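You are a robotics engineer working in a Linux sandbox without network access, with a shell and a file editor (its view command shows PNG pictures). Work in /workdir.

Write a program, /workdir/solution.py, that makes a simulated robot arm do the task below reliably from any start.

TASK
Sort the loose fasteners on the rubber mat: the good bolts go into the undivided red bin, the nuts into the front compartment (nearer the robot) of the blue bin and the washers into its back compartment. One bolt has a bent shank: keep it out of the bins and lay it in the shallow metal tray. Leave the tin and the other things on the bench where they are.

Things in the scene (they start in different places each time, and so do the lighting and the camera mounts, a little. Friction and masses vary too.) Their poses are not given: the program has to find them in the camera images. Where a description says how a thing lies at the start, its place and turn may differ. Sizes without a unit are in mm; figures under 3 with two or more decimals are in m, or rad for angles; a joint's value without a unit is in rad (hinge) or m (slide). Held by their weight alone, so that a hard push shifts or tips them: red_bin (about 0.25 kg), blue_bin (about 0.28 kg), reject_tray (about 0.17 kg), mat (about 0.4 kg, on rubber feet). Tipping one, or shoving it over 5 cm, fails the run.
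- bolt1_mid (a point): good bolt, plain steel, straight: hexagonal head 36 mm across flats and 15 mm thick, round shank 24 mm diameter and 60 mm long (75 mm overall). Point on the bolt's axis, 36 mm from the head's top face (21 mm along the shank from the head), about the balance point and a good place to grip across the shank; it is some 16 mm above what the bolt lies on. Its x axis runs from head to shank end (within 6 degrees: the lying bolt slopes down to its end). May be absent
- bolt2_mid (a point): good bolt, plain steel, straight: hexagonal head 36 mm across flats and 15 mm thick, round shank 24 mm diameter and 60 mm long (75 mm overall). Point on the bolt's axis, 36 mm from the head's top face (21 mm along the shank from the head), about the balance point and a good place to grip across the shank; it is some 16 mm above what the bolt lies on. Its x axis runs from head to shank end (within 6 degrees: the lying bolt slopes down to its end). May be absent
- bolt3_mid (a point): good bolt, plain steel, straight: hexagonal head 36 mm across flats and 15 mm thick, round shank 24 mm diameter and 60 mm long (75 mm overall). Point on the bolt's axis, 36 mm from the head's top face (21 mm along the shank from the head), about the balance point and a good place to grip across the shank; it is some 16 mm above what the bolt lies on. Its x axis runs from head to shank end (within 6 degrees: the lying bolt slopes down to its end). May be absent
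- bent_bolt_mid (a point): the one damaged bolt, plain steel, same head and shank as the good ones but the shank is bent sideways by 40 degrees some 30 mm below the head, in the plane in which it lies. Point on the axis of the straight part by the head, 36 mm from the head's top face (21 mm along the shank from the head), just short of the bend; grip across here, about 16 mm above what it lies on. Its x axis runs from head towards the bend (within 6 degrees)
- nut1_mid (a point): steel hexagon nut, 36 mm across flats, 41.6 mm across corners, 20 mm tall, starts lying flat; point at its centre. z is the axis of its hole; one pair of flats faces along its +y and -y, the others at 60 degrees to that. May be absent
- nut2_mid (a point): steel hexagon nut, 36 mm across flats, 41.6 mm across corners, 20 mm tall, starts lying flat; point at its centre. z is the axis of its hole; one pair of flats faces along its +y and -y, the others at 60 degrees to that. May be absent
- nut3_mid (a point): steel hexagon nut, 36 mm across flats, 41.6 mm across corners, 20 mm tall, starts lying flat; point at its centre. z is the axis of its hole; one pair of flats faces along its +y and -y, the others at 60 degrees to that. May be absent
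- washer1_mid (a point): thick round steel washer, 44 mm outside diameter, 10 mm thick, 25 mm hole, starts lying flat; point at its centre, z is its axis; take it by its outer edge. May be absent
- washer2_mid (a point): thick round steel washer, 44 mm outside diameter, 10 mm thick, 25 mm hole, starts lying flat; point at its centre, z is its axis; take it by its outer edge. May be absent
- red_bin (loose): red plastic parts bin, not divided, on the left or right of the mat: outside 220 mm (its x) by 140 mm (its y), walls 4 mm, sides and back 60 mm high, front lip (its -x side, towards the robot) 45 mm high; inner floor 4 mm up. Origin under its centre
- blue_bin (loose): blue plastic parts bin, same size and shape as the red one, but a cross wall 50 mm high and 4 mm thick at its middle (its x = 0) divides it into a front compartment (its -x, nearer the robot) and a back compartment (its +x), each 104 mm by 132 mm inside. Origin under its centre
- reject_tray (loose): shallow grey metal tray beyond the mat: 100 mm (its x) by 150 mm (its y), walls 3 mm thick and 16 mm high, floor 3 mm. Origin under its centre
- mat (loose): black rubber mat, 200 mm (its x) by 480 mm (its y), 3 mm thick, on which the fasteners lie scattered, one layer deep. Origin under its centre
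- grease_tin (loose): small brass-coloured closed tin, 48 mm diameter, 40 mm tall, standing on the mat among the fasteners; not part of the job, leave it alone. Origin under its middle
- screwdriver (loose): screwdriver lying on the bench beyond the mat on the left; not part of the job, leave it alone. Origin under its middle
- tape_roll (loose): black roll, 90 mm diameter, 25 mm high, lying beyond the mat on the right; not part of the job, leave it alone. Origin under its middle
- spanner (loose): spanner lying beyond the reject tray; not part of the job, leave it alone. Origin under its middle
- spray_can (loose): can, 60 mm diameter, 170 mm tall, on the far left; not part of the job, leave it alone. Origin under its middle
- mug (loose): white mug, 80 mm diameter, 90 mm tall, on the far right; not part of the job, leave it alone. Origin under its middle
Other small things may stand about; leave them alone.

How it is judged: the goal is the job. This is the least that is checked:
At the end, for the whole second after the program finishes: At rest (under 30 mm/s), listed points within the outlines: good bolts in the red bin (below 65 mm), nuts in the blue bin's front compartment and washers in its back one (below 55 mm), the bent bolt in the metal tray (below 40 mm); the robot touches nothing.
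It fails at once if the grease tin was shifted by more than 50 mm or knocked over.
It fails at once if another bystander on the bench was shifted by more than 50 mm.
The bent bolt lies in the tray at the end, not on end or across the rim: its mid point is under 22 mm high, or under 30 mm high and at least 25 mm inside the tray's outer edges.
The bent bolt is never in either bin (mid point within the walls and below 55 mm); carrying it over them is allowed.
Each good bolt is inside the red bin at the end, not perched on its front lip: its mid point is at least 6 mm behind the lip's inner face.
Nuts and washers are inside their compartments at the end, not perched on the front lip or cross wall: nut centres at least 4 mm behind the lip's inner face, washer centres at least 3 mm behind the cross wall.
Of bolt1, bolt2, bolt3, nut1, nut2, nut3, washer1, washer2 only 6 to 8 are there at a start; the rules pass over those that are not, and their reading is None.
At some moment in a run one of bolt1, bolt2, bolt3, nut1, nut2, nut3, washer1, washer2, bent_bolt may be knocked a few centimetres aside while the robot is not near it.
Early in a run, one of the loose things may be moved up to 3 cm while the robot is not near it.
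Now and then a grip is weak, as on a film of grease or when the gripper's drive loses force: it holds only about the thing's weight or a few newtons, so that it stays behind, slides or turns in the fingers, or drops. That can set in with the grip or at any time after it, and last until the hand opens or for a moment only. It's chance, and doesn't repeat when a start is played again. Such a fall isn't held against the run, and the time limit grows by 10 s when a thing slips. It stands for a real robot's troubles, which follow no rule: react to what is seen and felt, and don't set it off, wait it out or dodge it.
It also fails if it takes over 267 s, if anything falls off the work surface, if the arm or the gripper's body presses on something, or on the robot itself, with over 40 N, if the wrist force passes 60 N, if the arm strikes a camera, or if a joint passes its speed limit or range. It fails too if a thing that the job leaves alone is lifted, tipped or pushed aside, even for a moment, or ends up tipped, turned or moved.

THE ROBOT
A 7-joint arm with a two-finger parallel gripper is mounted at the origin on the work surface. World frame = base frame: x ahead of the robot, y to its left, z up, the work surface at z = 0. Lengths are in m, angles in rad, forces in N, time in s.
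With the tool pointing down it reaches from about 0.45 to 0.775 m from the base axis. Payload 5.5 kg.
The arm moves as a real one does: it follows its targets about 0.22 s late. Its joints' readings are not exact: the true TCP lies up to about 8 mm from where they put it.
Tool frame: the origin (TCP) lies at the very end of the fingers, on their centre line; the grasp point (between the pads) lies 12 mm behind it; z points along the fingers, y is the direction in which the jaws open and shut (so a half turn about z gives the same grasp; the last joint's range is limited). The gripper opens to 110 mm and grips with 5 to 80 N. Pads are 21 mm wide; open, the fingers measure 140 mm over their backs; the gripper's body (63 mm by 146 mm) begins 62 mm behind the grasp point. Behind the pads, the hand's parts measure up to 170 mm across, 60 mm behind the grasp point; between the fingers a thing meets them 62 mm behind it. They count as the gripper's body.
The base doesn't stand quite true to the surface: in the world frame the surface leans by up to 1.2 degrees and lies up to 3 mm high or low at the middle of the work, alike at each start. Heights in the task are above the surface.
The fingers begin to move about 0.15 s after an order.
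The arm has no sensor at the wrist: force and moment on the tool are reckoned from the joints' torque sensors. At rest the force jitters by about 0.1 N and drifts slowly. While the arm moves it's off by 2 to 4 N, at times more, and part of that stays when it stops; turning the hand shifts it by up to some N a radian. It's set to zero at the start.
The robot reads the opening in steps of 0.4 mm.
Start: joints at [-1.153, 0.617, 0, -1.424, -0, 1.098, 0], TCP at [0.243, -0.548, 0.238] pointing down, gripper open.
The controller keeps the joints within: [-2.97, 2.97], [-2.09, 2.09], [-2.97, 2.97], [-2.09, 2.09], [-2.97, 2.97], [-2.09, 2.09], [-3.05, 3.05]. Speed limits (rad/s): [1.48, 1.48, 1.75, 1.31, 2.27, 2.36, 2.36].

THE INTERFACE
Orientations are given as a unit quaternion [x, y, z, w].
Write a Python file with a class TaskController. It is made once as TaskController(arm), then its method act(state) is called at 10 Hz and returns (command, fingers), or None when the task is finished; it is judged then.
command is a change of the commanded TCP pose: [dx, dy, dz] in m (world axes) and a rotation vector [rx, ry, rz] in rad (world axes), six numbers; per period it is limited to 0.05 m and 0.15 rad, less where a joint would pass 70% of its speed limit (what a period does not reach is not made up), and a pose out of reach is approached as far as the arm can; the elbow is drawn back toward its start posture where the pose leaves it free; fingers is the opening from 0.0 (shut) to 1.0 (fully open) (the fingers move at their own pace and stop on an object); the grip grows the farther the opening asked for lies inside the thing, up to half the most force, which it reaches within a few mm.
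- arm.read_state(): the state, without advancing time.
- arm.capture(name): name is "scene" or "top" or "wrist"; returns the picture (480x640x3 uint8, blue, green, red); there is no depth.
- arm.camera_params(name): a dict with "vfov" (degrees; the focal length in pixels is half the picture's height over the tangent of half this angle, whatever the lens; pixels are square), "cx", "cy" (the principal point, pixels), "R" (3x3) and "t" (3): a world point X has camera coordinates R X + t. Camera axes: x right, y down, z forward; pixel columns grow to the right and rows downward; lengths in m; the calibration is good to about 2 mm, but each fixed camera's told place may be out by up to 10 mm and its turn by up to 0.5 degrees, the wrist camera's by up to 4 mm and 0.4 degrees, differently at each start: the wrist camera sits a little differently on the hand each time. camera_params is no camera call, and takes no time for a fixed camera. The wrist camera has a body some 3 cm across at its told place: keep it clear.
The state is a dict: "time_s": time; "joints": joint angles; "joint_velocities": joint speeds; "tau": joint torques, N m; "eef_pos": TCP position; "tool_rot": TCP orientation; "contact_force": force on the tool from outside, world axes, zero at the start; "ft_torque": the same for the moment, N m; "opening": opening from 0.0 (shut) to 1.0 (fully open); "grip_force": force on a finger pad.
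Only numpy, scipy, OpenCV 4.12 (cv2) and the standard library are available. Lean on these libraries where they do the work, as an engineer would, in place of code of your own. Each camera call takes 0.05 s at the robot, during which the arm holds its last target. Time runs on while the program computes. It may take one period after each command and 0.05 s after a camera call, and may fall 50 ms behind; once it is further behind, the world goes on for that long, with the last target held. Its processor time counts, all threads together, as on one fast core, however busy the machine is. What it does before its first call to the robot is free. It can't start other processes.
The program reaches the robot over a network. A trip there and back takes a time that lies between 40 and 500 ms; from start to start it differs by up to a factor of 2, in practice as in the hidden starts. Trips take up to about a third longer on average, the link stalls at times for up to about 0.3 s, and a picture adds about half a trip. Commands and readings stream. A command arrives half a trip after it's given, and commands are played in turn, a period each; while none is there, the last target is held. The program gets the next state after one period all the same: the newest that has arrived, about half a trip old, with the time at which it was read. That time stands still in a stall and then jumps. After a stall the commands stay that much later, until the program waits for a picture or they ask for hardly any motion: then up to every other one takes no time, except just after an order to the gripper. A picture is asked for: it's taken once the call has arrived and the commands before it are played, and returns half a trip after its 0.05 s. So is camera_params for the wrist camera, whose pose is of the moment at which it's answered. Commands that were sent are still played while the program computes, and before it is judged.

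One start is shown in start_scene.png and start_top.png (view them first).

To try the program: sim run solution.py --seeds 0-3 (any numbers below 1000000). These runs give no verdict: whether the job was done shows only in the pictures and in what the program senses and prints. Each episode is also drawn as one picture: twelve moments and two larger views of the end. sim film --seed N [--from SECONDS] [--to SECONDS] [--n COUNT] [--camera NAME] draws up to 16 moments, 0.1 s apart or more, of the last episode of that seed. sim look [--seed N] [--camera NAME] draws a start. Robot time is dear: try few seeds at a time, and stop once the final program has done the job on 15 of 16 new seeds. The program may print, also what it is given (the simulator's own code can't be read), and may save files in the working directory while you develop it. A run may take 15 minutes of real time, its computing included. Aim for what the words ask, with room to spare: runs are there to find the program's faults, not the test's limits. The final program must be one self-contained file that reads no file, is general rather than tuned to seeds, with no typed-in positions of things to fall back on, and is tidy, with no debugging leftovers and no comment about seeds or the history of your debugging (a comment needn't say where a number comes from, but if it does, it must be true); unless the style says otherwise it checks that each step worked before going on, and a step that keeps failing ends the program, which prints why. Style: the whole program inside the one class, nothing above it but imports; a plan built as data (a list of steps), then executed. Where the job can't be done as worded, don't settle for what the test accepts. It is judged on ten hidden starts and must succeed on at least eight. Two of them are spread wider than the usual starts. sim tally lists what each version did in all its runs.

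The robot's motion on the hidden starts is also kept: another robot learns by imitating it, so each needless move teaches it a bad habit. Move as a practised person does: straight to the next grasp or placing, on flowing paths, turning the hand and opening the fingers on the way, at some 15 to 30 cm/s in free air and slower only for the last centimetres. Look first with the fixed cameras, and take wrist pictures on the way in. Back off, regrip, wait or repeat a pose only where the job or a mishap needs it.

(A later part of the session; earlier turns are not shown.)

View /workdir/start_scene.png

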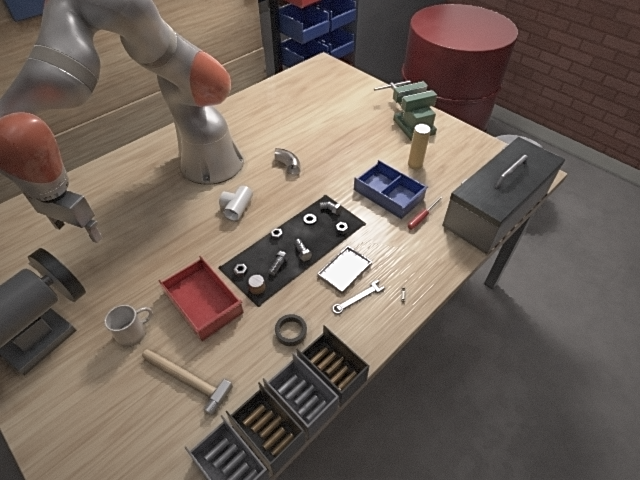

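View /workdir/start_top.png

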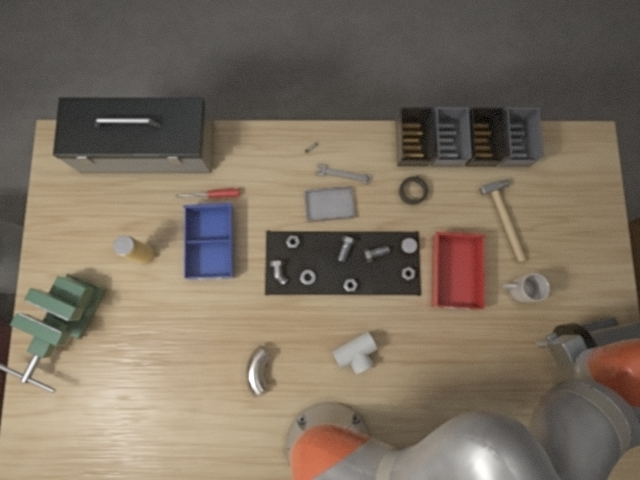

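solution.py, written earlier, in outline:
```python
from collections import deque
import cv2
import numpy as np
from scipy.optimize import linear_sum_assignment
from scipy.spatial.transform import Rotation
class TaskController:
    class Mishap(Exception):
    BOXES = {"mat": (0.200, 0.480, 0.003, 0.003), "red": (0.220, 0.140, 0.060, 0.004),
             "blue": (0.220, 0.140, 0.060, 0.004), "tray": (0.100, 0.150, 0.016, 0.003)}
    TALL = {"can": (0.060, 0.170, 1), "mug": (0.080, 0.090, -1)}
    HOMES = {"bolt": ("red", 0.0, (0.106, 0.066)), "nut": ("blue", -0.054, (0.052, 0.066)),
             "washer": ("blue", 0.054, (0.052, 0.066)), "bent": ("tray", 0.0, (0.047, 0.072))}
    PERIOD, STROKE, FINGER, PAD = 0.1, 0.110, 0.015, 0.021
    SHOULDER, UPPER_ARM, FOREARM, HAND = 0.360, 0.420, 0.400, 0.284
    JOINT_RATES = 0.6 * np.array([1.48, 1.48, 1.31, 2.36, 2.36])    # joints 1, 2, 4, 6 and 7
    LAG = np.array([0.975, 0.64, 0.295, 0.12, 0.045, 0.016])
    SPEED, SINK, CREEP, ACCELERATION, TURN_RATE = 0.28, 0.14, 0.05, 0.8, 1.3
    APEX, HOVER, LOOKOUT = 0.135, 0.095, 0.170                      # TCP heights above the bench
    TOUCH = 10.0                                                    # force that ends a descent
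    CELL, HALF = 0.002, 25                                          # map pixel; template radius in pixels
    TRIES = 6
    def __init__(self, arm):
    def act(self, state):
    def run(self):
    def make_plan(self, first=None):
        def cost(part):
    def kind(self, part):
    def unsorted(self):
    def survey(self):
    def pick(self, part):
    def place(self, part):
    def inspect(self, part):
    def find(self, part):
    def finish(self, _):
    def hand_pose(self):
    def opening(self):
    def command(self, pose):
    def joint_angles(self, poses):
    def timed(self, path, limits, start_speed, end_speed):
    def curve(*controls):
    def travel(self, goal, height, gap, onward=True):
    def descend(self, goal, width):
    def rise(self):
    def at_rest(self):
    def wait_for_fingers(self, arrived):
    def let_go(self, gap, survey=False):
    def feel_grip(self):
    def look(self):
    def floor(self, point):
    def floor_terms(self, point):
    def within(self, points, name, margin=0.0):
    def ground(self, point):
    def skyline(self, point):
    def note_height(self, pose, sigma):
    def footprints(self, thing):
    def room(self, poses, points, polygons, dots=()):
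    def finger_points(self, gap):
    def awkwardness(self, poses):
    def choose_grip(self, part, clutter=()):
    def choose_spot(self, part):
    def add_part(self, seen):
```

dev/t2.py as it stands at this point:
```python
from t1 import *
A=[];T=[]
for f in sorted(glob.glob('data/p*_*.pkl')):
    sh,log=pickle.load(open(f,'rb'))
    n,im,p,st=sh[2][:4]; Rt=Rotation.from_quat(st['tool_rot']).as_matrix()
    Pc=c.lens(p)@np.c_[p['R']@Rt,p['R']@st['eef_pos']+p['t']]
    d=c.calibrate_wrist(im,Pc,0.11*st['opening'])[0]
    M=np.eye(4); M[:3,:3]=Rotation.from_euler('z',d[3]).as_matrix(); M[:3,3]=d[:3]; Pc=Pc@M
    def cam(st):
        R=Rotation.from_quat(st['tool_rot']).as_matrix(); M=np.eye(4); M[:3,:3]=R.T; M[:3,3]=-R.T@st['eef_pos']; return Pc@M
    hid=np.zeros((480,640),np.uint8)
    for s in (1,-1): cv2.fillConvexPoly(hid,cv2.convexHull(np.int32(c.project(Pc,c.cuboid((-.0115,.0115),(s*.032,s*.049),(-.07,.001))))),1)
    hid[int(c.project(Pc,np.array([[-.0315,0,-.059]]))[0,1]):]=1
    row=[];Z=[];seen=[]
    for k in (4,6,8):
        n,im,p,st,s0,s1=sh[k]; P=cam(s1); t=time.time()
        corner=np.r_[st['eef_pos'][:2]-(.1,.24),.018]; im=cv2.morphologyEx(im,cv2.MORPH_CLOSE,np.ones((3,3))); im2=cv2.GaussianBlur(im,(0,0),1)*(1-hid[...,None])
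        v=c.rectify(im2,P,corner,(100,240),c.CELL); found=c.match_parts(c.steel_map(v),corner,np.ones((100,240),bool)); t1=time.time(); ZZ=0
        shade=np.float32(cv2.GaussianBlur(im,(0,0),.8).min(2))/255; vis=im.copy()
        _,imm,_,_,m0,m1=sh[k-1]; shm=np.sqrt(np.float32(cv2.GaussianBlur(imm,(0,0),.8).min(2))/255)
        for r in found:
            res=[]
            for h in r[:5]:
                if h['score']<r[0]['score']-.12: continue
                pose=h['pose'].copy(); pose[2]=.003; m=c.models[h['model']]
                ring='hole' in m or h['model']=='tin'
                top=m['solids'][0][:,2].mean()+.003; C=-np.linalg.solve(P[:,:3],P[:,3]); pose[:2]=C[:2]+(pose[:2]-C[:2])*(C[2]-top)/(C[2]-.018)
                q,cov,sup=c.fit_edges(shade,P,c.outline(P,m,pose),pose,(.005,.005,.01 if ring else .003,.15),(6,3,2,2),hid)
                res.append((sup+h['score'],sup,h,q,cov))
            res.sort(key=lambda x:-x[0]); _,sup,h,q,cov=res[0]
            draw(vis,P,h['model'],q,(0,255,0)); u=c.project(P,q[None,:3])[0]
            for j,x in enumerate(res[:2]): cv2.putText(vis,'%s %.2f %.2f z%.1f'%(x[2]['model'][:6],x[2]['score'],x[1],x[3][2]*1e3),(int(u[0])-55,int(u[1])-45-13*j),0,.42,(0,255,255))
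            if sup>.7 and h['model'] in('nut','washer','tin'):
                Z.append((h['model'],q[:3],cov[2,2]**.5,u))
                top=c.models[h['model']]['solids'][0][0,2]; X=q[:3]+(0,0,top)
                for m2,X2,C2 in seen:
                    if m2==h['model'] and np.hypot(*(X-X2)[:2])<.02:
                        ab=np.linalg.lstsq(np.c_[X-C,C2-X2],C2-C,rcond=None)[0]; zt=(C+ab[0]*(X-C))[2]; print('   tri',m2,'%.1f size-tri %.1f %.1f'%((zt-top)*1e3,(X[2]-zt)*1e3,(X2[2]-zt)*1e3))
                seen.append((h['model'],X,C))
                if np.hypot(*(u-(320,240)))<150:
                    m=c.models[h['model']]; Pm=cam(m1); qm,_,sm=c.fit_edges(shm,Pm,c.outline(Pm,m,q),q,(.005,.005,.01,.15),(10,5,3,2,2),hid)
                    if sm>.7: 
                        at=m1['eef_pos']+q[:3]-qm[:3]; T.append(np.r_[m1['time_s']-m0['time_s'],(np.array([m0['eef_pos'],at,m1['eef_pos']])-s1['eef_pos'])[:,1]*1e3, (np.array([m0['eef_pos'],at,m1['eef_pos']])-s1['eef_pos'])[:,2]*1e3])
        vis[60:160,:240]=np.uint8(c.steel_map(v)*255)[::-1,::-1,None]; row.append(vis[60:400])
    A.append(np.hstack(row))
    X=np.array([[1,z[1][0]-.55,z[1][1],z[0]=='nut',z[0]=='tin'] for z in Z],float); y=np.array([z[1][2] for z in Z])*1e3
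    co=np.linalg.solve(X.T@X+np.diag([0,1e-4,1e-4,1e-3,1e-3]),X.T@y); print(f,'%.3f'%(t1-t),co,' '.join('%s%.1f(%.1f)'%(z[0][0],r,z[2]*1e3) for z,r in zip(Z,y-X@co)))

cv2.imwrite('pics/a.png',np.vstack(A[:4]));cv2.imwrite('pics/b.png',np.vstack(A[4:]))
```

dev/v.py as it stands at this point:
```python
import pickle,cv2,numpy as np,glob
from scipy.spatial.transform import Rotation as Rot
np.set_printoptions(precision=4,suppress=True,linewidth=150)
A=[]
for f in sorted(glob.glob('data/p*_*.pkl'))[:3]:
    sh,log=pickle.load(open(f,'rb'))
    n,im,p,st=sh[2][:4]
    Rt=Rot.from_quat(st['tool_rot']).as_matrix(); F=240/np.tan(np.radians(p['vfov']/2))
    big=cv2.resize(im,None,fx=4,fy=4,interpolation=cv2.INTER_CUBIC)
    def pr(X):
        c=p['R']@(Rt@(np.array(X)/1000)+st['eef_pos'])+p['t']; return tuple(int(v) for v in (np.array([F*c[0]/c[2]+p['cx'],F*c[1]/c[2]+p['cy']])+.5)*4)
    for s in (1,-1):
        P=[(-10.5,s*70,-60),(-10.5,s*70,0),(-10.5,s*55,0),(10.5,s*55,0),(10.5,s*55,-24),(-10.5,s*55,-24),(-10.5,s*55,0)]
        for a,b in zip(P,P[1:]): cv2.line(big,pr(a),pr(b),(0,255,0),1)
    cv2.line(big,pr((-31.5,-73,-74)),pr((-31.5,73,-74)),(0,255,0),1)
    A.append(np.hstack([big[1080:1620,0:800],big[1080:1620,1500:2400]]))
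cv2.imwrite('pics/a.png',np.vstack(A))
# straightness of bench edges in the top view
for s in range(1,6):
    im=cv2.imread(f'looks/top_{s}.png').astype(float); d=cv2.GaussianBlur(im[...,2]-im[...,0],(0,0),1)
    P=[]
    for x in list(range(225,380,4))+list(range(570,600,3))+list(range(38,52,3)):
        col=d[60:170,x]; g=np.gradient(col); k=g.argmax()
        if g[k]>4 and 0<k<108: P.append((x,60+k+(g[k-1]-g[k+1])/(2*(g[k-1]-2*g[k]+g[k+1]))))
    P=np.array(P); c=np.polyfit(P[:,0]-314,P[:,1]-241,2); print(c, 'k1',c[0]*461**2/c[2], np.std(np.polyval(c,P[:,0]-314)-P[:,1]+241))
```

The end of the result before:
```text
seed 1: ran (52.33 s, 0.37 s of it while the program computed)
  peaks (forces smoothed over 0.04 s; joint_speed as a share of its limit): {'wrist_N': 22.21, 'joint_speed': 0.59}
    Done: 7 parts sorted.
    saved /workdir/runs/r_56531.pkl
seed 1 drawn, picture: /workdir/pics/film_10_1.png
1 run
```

View /workdir/pics/film_10_1.png

```bash
cd /workdir; cat > dev/show.py <<'E'
import sys,pickle,numpy as np,cv2,copy,time,importlib.util
sys.path.insert(0,'/workdir'); from solution import TaskController
np.set_printoptions(precision=3,suppress=True,linewidth=170)
c=TaskController(None)
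def restore(snap):
    for k,v in copy.deepcopy(snap).items(): setattr(c,k,v)
def draw(im,P,m,pose,col):
    a,b=c.outline(P,c.models[m],pose,0.003 if m not in c.BOXES else .006)
    for u in c.project(P,c.placed(a,pose)): cv2.circle(im,tuple(np.int32(np.round(u))),1,col,-1)
fits=[]; _f=c.fit_edges
def fe(*a,**k): r=_f(*a,**k); fits.append(r); return r
c.fit_edges=fe
parts=[]; _p=c.fit_part
def fp(*a): r=_p(*a); parts.append((r['model'],a[2]['score'],r['support'],r['pose'].copy())); return r
c.fit_part=fp
def replay(v):
    restore(v['snap']); im=v['view']['picture'].copy(); P=v['view']['camera']; fits.clear(); parts.clear(); t=time.process_time()
    if v['what']=='box':
        n=v['name']; p0=c.things[n]['pose'].copy(); ok=c.fit_box(v['view'],n); dt=time.process_time()-t; p=c.things[n]['pose']; draw(im,P,n,p,(0,255,0))
        txt=['%s %s d%s'%(n,[round(float(f['support']),2) for f in fits],np.round((p-p0)*1e3).astype(int)),'z%.1f floor%.1f'%(p[2]*1e3,c.floor(p)*1e3)]
    else:
        part=c.parts[v['i']]; p0=part['pose'].copy(); m0=part['model']
        try:
            cl=c.locate(v['view'],part,v['radius']); dt=time.process_time()-t; draw(im,P,part['model'],part['pose'],(0,255,0))
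            if len(cl):
              for u in c.project(P,np.c_[cl,np.full(len(cl),.022)]): cv2.circle(im,tuple(np.int32(u)),0,(0,0,255),-1)
            txt=['%s>%s d%s %s'%(m0,part['model'],np.round((part['pose']-p0)*1e3).astype(int),'HOME'*part['sorted'])]
        except c.Mishap as e: txt=['%s FAIL'%m0]; dt=time.process_time()-t
        txt+=['%s %.2f %.2f z%.1f'%(m,s,u,q[2]*1e3) for m,s,u,q in sorted(parts,key=lambda x:-x[1]*.5-x[2])[:7]]
    txt[0]='%.1fs %dms '%(c.state['time_s'],dt*1e3)+txt[0]
    im=im[40:400,70:570].copy()
    for j,x in enumerate(txt): cv2.putText(im,x,(3,14+15*j),0,.48,(0,0,0),3); cv2.putText(im,x,(3,14+15*j),0,.48,(0,255,255),1)
    return im,txt
def sheet(A,name='pics/a.png',n=4):
    while len(A)%n: A.append(A[0]*0)
    cv2.imwrite(name,np.vstack([np.hstack(A[i:i+n]) for i in range(0,len(A),n)]))
if __name__=='__main__':
    d=pickle.load(open(sys.argv[1],'rb')); t0,t1=(map(float,sys.argv[2:4]) if len(sys.argv)>2 else (0,999))
    sheet([replay(v)[0] for v in d['views'] if t0<=v['snap']['state']['time_s']<=t1][:20])
E
cat > dev/log.py <<'E'
import sys,pickle,numpy as np
np.set_printoptions(precision=1,suppress=True,linewidth=170)
d=pickle.load(open(sys.argv[1],'rb')); t0,t1=map(float,sys.argv[2:4]); prev=None
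for st,tg,r,cpu,h in d['log']:
    if prev is not None and t0<=st['time_s']<=t1: print('%.2f'%st['time_s'],tg[:3]*1e3,'%4.0f'%np.degrees(tg[3]),st['eef_pos']*1e3,'v%3.0f'%(np.linalg.norm(st['eef_pos']-prev['eef_pos'])/max(st['time_s']-prev['time_s'],1e-3)*1e3),st['contact_force'],'o%.1f>%.0f g%.0f'%(st['opening']*110,r[1]*110 if r else -1,st['grip_force']),'%.0fms'%(cpu*1e3) if cpu>.01 else '')
    prev=st
E
export OPENBLAS_NUM_THREADS=1; python3 dev/show.py runs/r_56531.pkl; python3 dev/log.py runs/r_56531.pkl 0 11.5
```

View /workdir/pics/a.png

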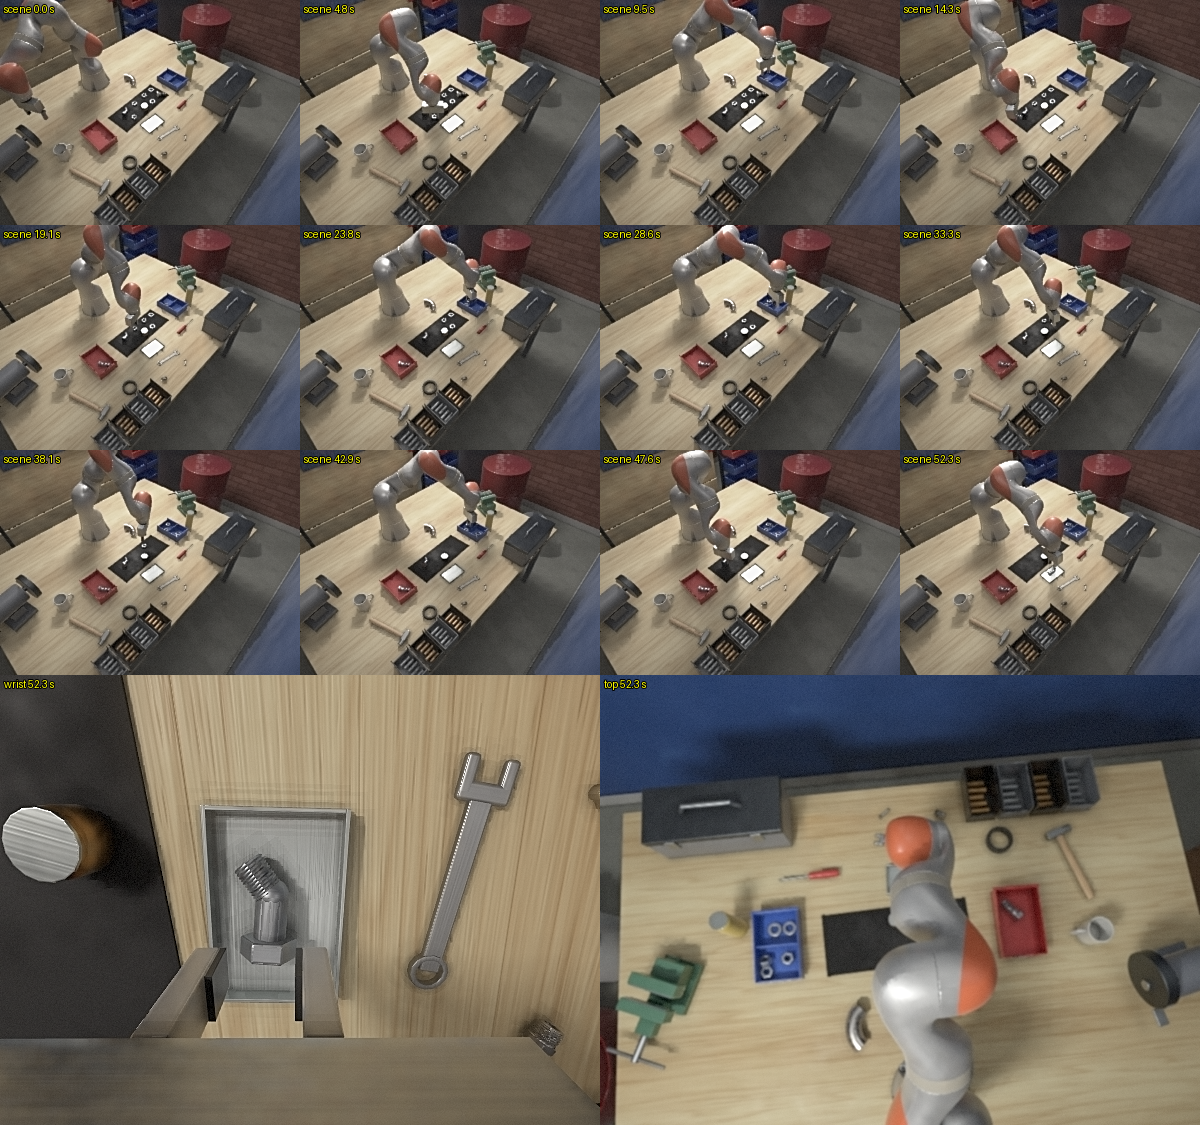

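```text
0.62 [ 253.6 -530.3  235.5]  -64 [ 243.5 -548.4  237.5] v  0 [ 0.1  0.1 -0.1] o110.0>110 g0 
0.73 [ 264.2 -511.5  232.5]  -63 [ 244.  -547.5  237.4] v 10 [-1.9 -0.9 -0.8] o110.0>110 g0 
0.83 [ 277.2 -488.4  228.3]  -61 [ 246.3 -543.4  237. ] v 47 [-0.4 -0.2 -0.1] o110.0>110 g0 
0.93 [ 290.3 -465.1  223.6]  -60 [ 250.9 -535.3  236. ] v102 [-1.2  0.7  0.5] o110.0>110 g0 
1.03 [ 303.4 -441.8  218.6]  -59 [ 260.1 -519.6  233.6] v169 [-0.1 -2.   2.2] o110.0>110 g0 
1.12 [ 316.4 -418.6  213.5]  -58 [ 270.4 -502.   230.5] v224 [ 2.2  0.5 -0.1] o110.0>110 g0 
1.23 [ 329.5 -395.4  208.2]  -57 [ 282.8 -480.5  226.4] v252 [-0.3  0.3  1.6] o110.0>110 g0 
1.32 [ 342.5 -372.2  202.8]  -56 [ 295.6 -457.8  221.8] v264 [ 1.1 -0.   1. ] o110.0>110 g0 
1.43 [ 355.5 -349.   197.3]  -55 [ 308.6 -434.8  216.8] v269 [ 0.8  1.6 -0.2] o110.0>110 g0 
1.52 [ 368.5 -325.9  191.7]  -54 [ 321.7 -411.7  211.7] v271 [1.7 0.9 0.2] o110.0>110 g0 
1.63 [ 381.6 -302.8  186. ]  -53 [ 335.8 -386.6  205.9] v271 [0.6 0.8 0.7] o110.0>110 g0 
1.73 [ 394.5 -279.6  180.2]  -52 [ 348.8 -363.4  200.5] v271 [0.5 1.8 0.9] o110.0>110 g0 
1.82 [ 407.5 -256.5  174.4]  -51 [ 360.7 -342.2  195.4] v271 [-0.3  0.7  0.3] o110.0>110 g0 
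1.93 [ 420.5 -233.4  168.4]  -50 [ 373.7 -319.1  189.8] v271 [2.  1.9 1.3] o110.0>110 g0 
2.02 [ 433.5 -210.4  162.4]  -49 [ 386.7 -296.   184.1] v271 [2.3 1.5 0.1] o110.0>110 g0 
2.12 [ 446.4 -187.3  156.3]  -48 [ 399.7 -272.9  178.3] v271 [0.4 0.2 0.2] o110.0>110 g0 
2.23 [ 459.4 -164.3  150. ]  -47 [ 412.6 -249.8  172.4] v271 [2.4 2.6 0.9] o110.0>110 g0 
2.33 [ 472.3 -141.3  143.4]  -46 [ 425.6 -226.8  166.5] v271 [ 0.2  1.3 -0.4] o110.0>110 g0 
2.43 [ 485.2 -118.4  136.5]  -45 [ 439.6 -201.9  159.9] v271 [0.5 1.8 0.2] o110.0>110 g0 
2.52 [497.9 -95.7 129. ]  -44 [ 451.4 -180.8  154.2] v271 [0.9 1.6 0.2] o110.0>110 g0 
2.62 [510.5 -73.4 120.1]  -43 [ 464.3 -157.8  147.8] v271 [1.2 2.6 0.6] o110.0>110 g0 
2.73 [521.  -54.7 108.7]  -41 [ 478.3 -133.   140.6] v271 [ 0.   2.2 -1.1] o110.0>110 g0 
2.83 [525.7 -46.3  95. ]  -40 [ 490.  -112.2  133.9] v271 [1.7 1.8 0.4] o110.0>110 g0 
2.93 [530.4 -50.3  84.8]  -43 [503.5 -88.2 124.9] v267 [0.8 2.5 1.3] o110.0>56 g0 36ms
3.16 [533.5 -52.8  72.4]  -45 [521.7 -54.2 102.4] v198 [ 3.6  3.6 -1.3] o110.0>56 g0 
3.25 [534.6 -53.8  59.4]  -46 [524.7 -50.1  96.8] v 82 [3.  3.7 0.1] o110.0>56 g0 
3.35 [534.6 -53.8  46.4]  -46 [528.2 -50.1  88.9] v 87 [0.7 3.4 0.9] o84.0>56 g0 
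3.46 [534.6 -53.8  35.6]  -46 [531.5 -51.6  78. ] v106 [1.9 2.3 2.5] o59.4>56 g0 
3.55 [534.6 -53.8  27.7]  -46 [533.3 -52.7  67.4] v118 [ 4.1  4.1 -0.1] o56.6>56 g0 
3.65 [534.6 -53.8  22. ]  -46 [534.2 -53.3  55.2] v122 [1.3 2.1 0.3] o56.2>56 g0 
3.75 [534.6 -53.8  17.3]  -46 [534.5 -53.6  43.9] v113 [ 2.3  3.6 -1.3] o55.9>56 g0 
3.85 [534.6 -53.8  13.2]  -46 [534.6 -53.7  34.6] v 93 [ 1.7  3.2 -0.3] o55.9>56 g0 
3.95 [534.6 -53.8  13.2]  -46 [534.6 -53.7  27.2] v 74 [2.1 2.8 1.5] o55.9>56 g0 
4.05 [534.6 -53.8  13.2]  -46 [534.6 -53.7  21.3] v 58 [0.9 3.1 0.2] o55.9>56 g0 
4.15 [534.6 -53.8  13.2]  -46 [534.6 -53.8  16.9] v 44 [ 1.8  3.2 -0.6] o55.9>0 g0 
4.26 [534.6 -53.8  13.2]  -46 [534.6 -53.8  14.5] v 22 [ 1.8  2.4 -0.2] o55.9>0 g0 
4.35 [534.6 -53.8  13.2]  -46 [534.6 -53.8  13.7] v  9 [ 0.5  3.3 -0.3] o55.9>0 g0 
4.46 [534.6 -53.8  13.2]  -46 [534.6 -53.8  13.4] v  3 [0.8 2.6 1.6] o35.5>0 g40 
4.56 [534.6 -53.8  19.8]  -46 [534.6 -53.8  13.3] v  1 [-0.8  3.   5.1] o35.5>0 g40 
4.65 [534.6 -53.8  33.7]  -46 [534.6 -53.8  13.3] v  0 [-1.1  2.9  6.1] o35.5>0 g40 
4.76 [534.6 -53.8  54.4]  -46 [534.5 -53.8  14.1] v  7 [ 0.7  2.8 -2.1] o35.5>0 g40 
4.85 [534.1 -51.   76.1]  -46 [534.5 -53.8  18.1] v 44 [ 2.2  1.6 -1.8] o35.5>0 g40 
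4.95 [531.9 -39.   95.3]  -46 [534.5 -53.8  28. ] v 99 [ 2.3  1.2 -4.3] o35.5>0 g40 
5.06 [527.9 -17.5 109.4]  -46 [534.7 -53.5  45.1] v158 [ 1.1  2.4 -3.3] o35.5>0 g40 
5.15 [523.3   7.5 118.1]  -46 [534.4 -51.2  62.5] v192 [ 2.3  1.8 -0.8] o35.5>0 g40 
5.25 [518.5  33.4 123.8]  -46 [533.2 -43.1  81.5] v206 [ 1.9  1.1 -1.2] o35.5>0 g40 
5.35 [513.7  59.6 127.6]  -46 [530.5 -27.7  97.6] v225 [ 2.3 -1.3 -0.3] o35.5>0 g40 
5.45 [508.8  85.9 130.4]  -46 [526.8  -6.7 109.6] v245 [ 1.3 -0.4 -0.2] o35.5>0 g40 
5.56 [503.9 112.3 132.3]  -46 [522.1  19.3 118.5] v257 [ 2.   1.3 -0.5] o35.5>0 g40 
5.65 [499.  138.7 133.7]  -46 [517.9  42.5 123.6] v263 [ 1.5  1.8 -2.6] o35.5>0 g40 
5.76 [494.2 165.2 134.5]  -46 [512.7  70.6 127.9] v267 [ 2.9  0.6 -0.4] o35.5>0 g40 
5.85 [489.3 191.6 135. ]  -46 [508.3  94.5 130.3] v267 [ 1.2  0.2 -1.3] o35.5>0 g40 
5.96 [484.4 218.1 135.1]  -46 [503.  123.  132.4] v268 [ 0.7  1.3 -1.4] o35.5>0 g40 
6.05 [479.5 244.5 134.9]  -46 [498.5 147.2 133.6] v268 [ 3.2  1.1 -0.4] o35.5>0 g40 
6.15 [474.6 271.  134.2]  -46 [493.7 173.5 134.4] v268 [ 1.   1.9 -0.9] o35.5>0 g40 
6.25 [469.7 297.4 133.1]  -46 [488.8 200.  134.8] v269 [ 1.4  2.2 -0.9] o35.5>0 g40 
6.35 [464.8 323.8 131.3]  -46 [483.9 226.4 134.8] v269 [ 0.7  0.5 -1.7] o35.5>0 g40 
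6.45 [460.  350.1 128.5]  -46 [479.1 252.8 134.4] v268 [ 2.6  1.9 -0.6] o35.5>0 g40 
6.55 [455.2 376.1 123.8]  -46 [474.2 279.2 133.6] v269 [ 3.1  3.6 -1.1] o35.5>0 g40 
6.66 [451.3 397.2 115.5]  -46 [468.9 307.8 132. ] v269 [ 1.4  2.3 -0.3] o35.5>0 g40 
6.75 [449.5 407.  103.4]  -46 [464.5 332.  129.9] v269 [ 1.8  1.  -0.9] o35.5>0 g40 
6.86 [444.6 410.7  92.3]  -47 [459.3 359.7 125.6] v264 [ 3.5  2.7 -0.3] o35.5>0 g40 12ms
7.08 [442.5 412.2  78.8]  -48 [451.5 397.6 109.8] v193 [ 0.9  2.2 -2.3] o35.5>0 g40 
7.17 [442.4 412.3  65. ]  -48 [449.7 403.8 104.4] v 85 [ 1.4  2.  -0.1] o35.5>0 g40 
7.28 [442.4 412.3  51.1]  -48 [446.9 408.   96.4] v 95 [2.  2.2 0.7] o35.5>0 g40 
7.38 [442.4 412.3  38.9]  -48 [444.5 410.5  85.3] v116 [2.3 1.1 1.6] o35.5>0 g40 
7.48 [442.4 412.3  30. ]  -48 [443.3 411.7  71.4] v129 [0.9 3.4 0.7] o35.5>0 g40 
7.58 [442.4 412.3  23.7]  -48 [442.8 412.1  59.4] v132 [1.6 2.3 0.8] o35.5>0 g40 
7.67 [442.4 412.3  18.7]  -48 [442.6 412.3  47.1] v123 [ 2.8  2.1 -0.5] o35.5>0 g40 
7.78 [442.4 412.3  14.4]  -48 [442.5 412.3  36.8] v103 [2.6 2.5 0.8] o35.5>0 g40 
7.88 [442.4 412.3  14.4]  -48 [442.4 412.3  28.2] v 79 [ 2.4  1.4 -0.7] o35.5>0 g40 
7.98 [442.4 412.3  14.4]  -48 [442.4 412.3  22.1] v 61 [3.5 0.9 1. ] o35.5>0 g40 
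8.07 [442.4 412.3  14.4]  -48 [442.4 412.2  18. ] v 45 [2.  3.  0.6] o35.5>45 g40 
8.17 [442.4 412.3  14.4]  -48 [442.4 412.2  15.9] v 23 [2.7 2.7 0.8] o35.5>45 g40 107ms
8.40 [442.4 412.3  21. ]  -48 [442.4 412.3  14.5] v  6 [1.9 2.4 2.1] o44.6>45 g0 
8.49 [442.4 412.3  35. ]  -48 [442.4 412.3  14.4] v  1 [1.8 2.5 2.1] o45.3>45 g0 
8.60 [442.4 412.3  56.5]  -48 [442.4 412.2  15.2] v  8 [1.4 2.8 0.9] o45.3>45 g0 
8.69 [442.6 412.   81.5]  -47 [442.3 412.2  19.3] v 44 [ 0.9  2.2 -1.4] o45.3>44 g0 
8.78 [446.  405.3 103. ]  -40 [442.4 412.2  28.2] v 97 [ 1.9  4.2 -2.6] o45.3>44 g0 
8.89 [451.4 394.8 115.9]  -33 [442.5 412.3  45.7] v161 [ 1.1  2.9 -1.4] o45.3>44 g0 
8.99 [457.1 383.7 123.6]  -26 [443.  411.8  66.5] v208 [ 1.9  4.1 -1.6] o44.3>44 g0 
9.09 [462.8 372.6 128.6]  -19 [445.1 408.1  87.2] v212 [ 1.9  3.2 -0.1] o43.9>44 g0 
9.19 [468.3 361.8 132. ]  -13 [448.9 400.5 103.7] v185 [1.8 4.9 2. ] o43.9>44 g0 
9.29 [473.8 351.2 134.1]   -6 [453.9 390.7 115.3] v159 [2.  7.3 1. ] o43.9>44 g0 
9.39 [479.2 340.7 135.4]    1 [459.2 380.1 123.1] v142 [ 1.8  5.1 -0.8] o43.9>44 g0 
9.49 [484.6 330.1 135.9]    7 [464.7 369.4 128.2] v131 [ 3.2  5.8 -0.3] o43.9>44 g0 
9.59 [490.1 319.4 135.7]   14 [470.2 358.6 131.6] v125 [2.6 7.6 0.5] o43.9>44 g0 
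9.68 [495.7 308.5 134.8]   21 [475.2 348.9 133.6] v122 [3.5 7.2 0.4] o43.9>44 g0 
9.80 [501.5 297.2 133. ]   27 [481.5 336.5 135. ] v120 [0.4 7.1 0.5] o43.9>44 g0 
9.89 [507.6 285.4 129.8]   34 [486.5 326.7 135.3] v120 [ 1.   9.3 -1.2] o43.9>44 g0 
10.00 [514.1 272.7 124.5]   40 [492.6 315.  134.8] v122 [ 2.2  9.4 -0.3] o43.9>44 g0 
10.10 [521.  259.4 114. ]   46 [498.3 303.9 133.4] v126 [1.2 9.3 0.5] o43.9>44 g0 
10.20 [524.6 252.2  99.1]   50 [504.3 292.3 130.8] v133 [ 2.1 10.5 -0.7] o43.9>44 g0 
10.29 [521.8 251.8  87.1]   48 [510.1 281.1 126.7] v145 [ 1.1 10.9  0.8] o43.9>44 g0 45ms
10.52 [519.5 251.4  73.8]   47 [521.8 258.  106.8] v145 [ 0.9 10.6 -0.6] o43.9>44 g0 
10.62 [518.3 251.2  60.5]   47 [523.2 254.3  99.9] v 74 [ 1.7  9.4 -0.2] o43.9>44 g0 
10.72 [518.2 251.2  47. ]   47 [522.3 252.8  91.3] v 88 [1.6 9.1 1.4] o43.9>44 g0 
10.82 [518.2 251.2  35.5]   47 [520.8 252.1  80.3] v111 [ 1.5 11.5  1.4] o43.9>44 g0 
10.92 [518.2 251.2  27.2]   47 [519.6 251.7  68.9] v124 [-0.1 10.8 -0.3] o43.9>44 g0 
11.03 [518.2 251.2  21.1]   47 [518.8 251.5  55.1] v128 [ 1.1 11.2  0.1] o43.9>44 g0 
11.12 [518.2 251.2  16.3]   47 [518.5 251.4  43.4] v117 [ 0.8  9.6 -1.3] o43.9>44 g0 
11.22 [518.2 251.2  12. ]   47 [518.3 251.3  34.3] v 99 [-0.6  8.8  0.3] o43.9>44 g0 
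11.32 [518.2 251.2  12. ]   47 [518.3 251.3  26. ] v 77 [ 0.3 10.1  0.4] o43.9>44 g0 
11.42 [518.2 251.2  12. ]   47 [518.2 251.3  20.5] v 60 [1.  9.8 0.9] o43.9>44 g0
```

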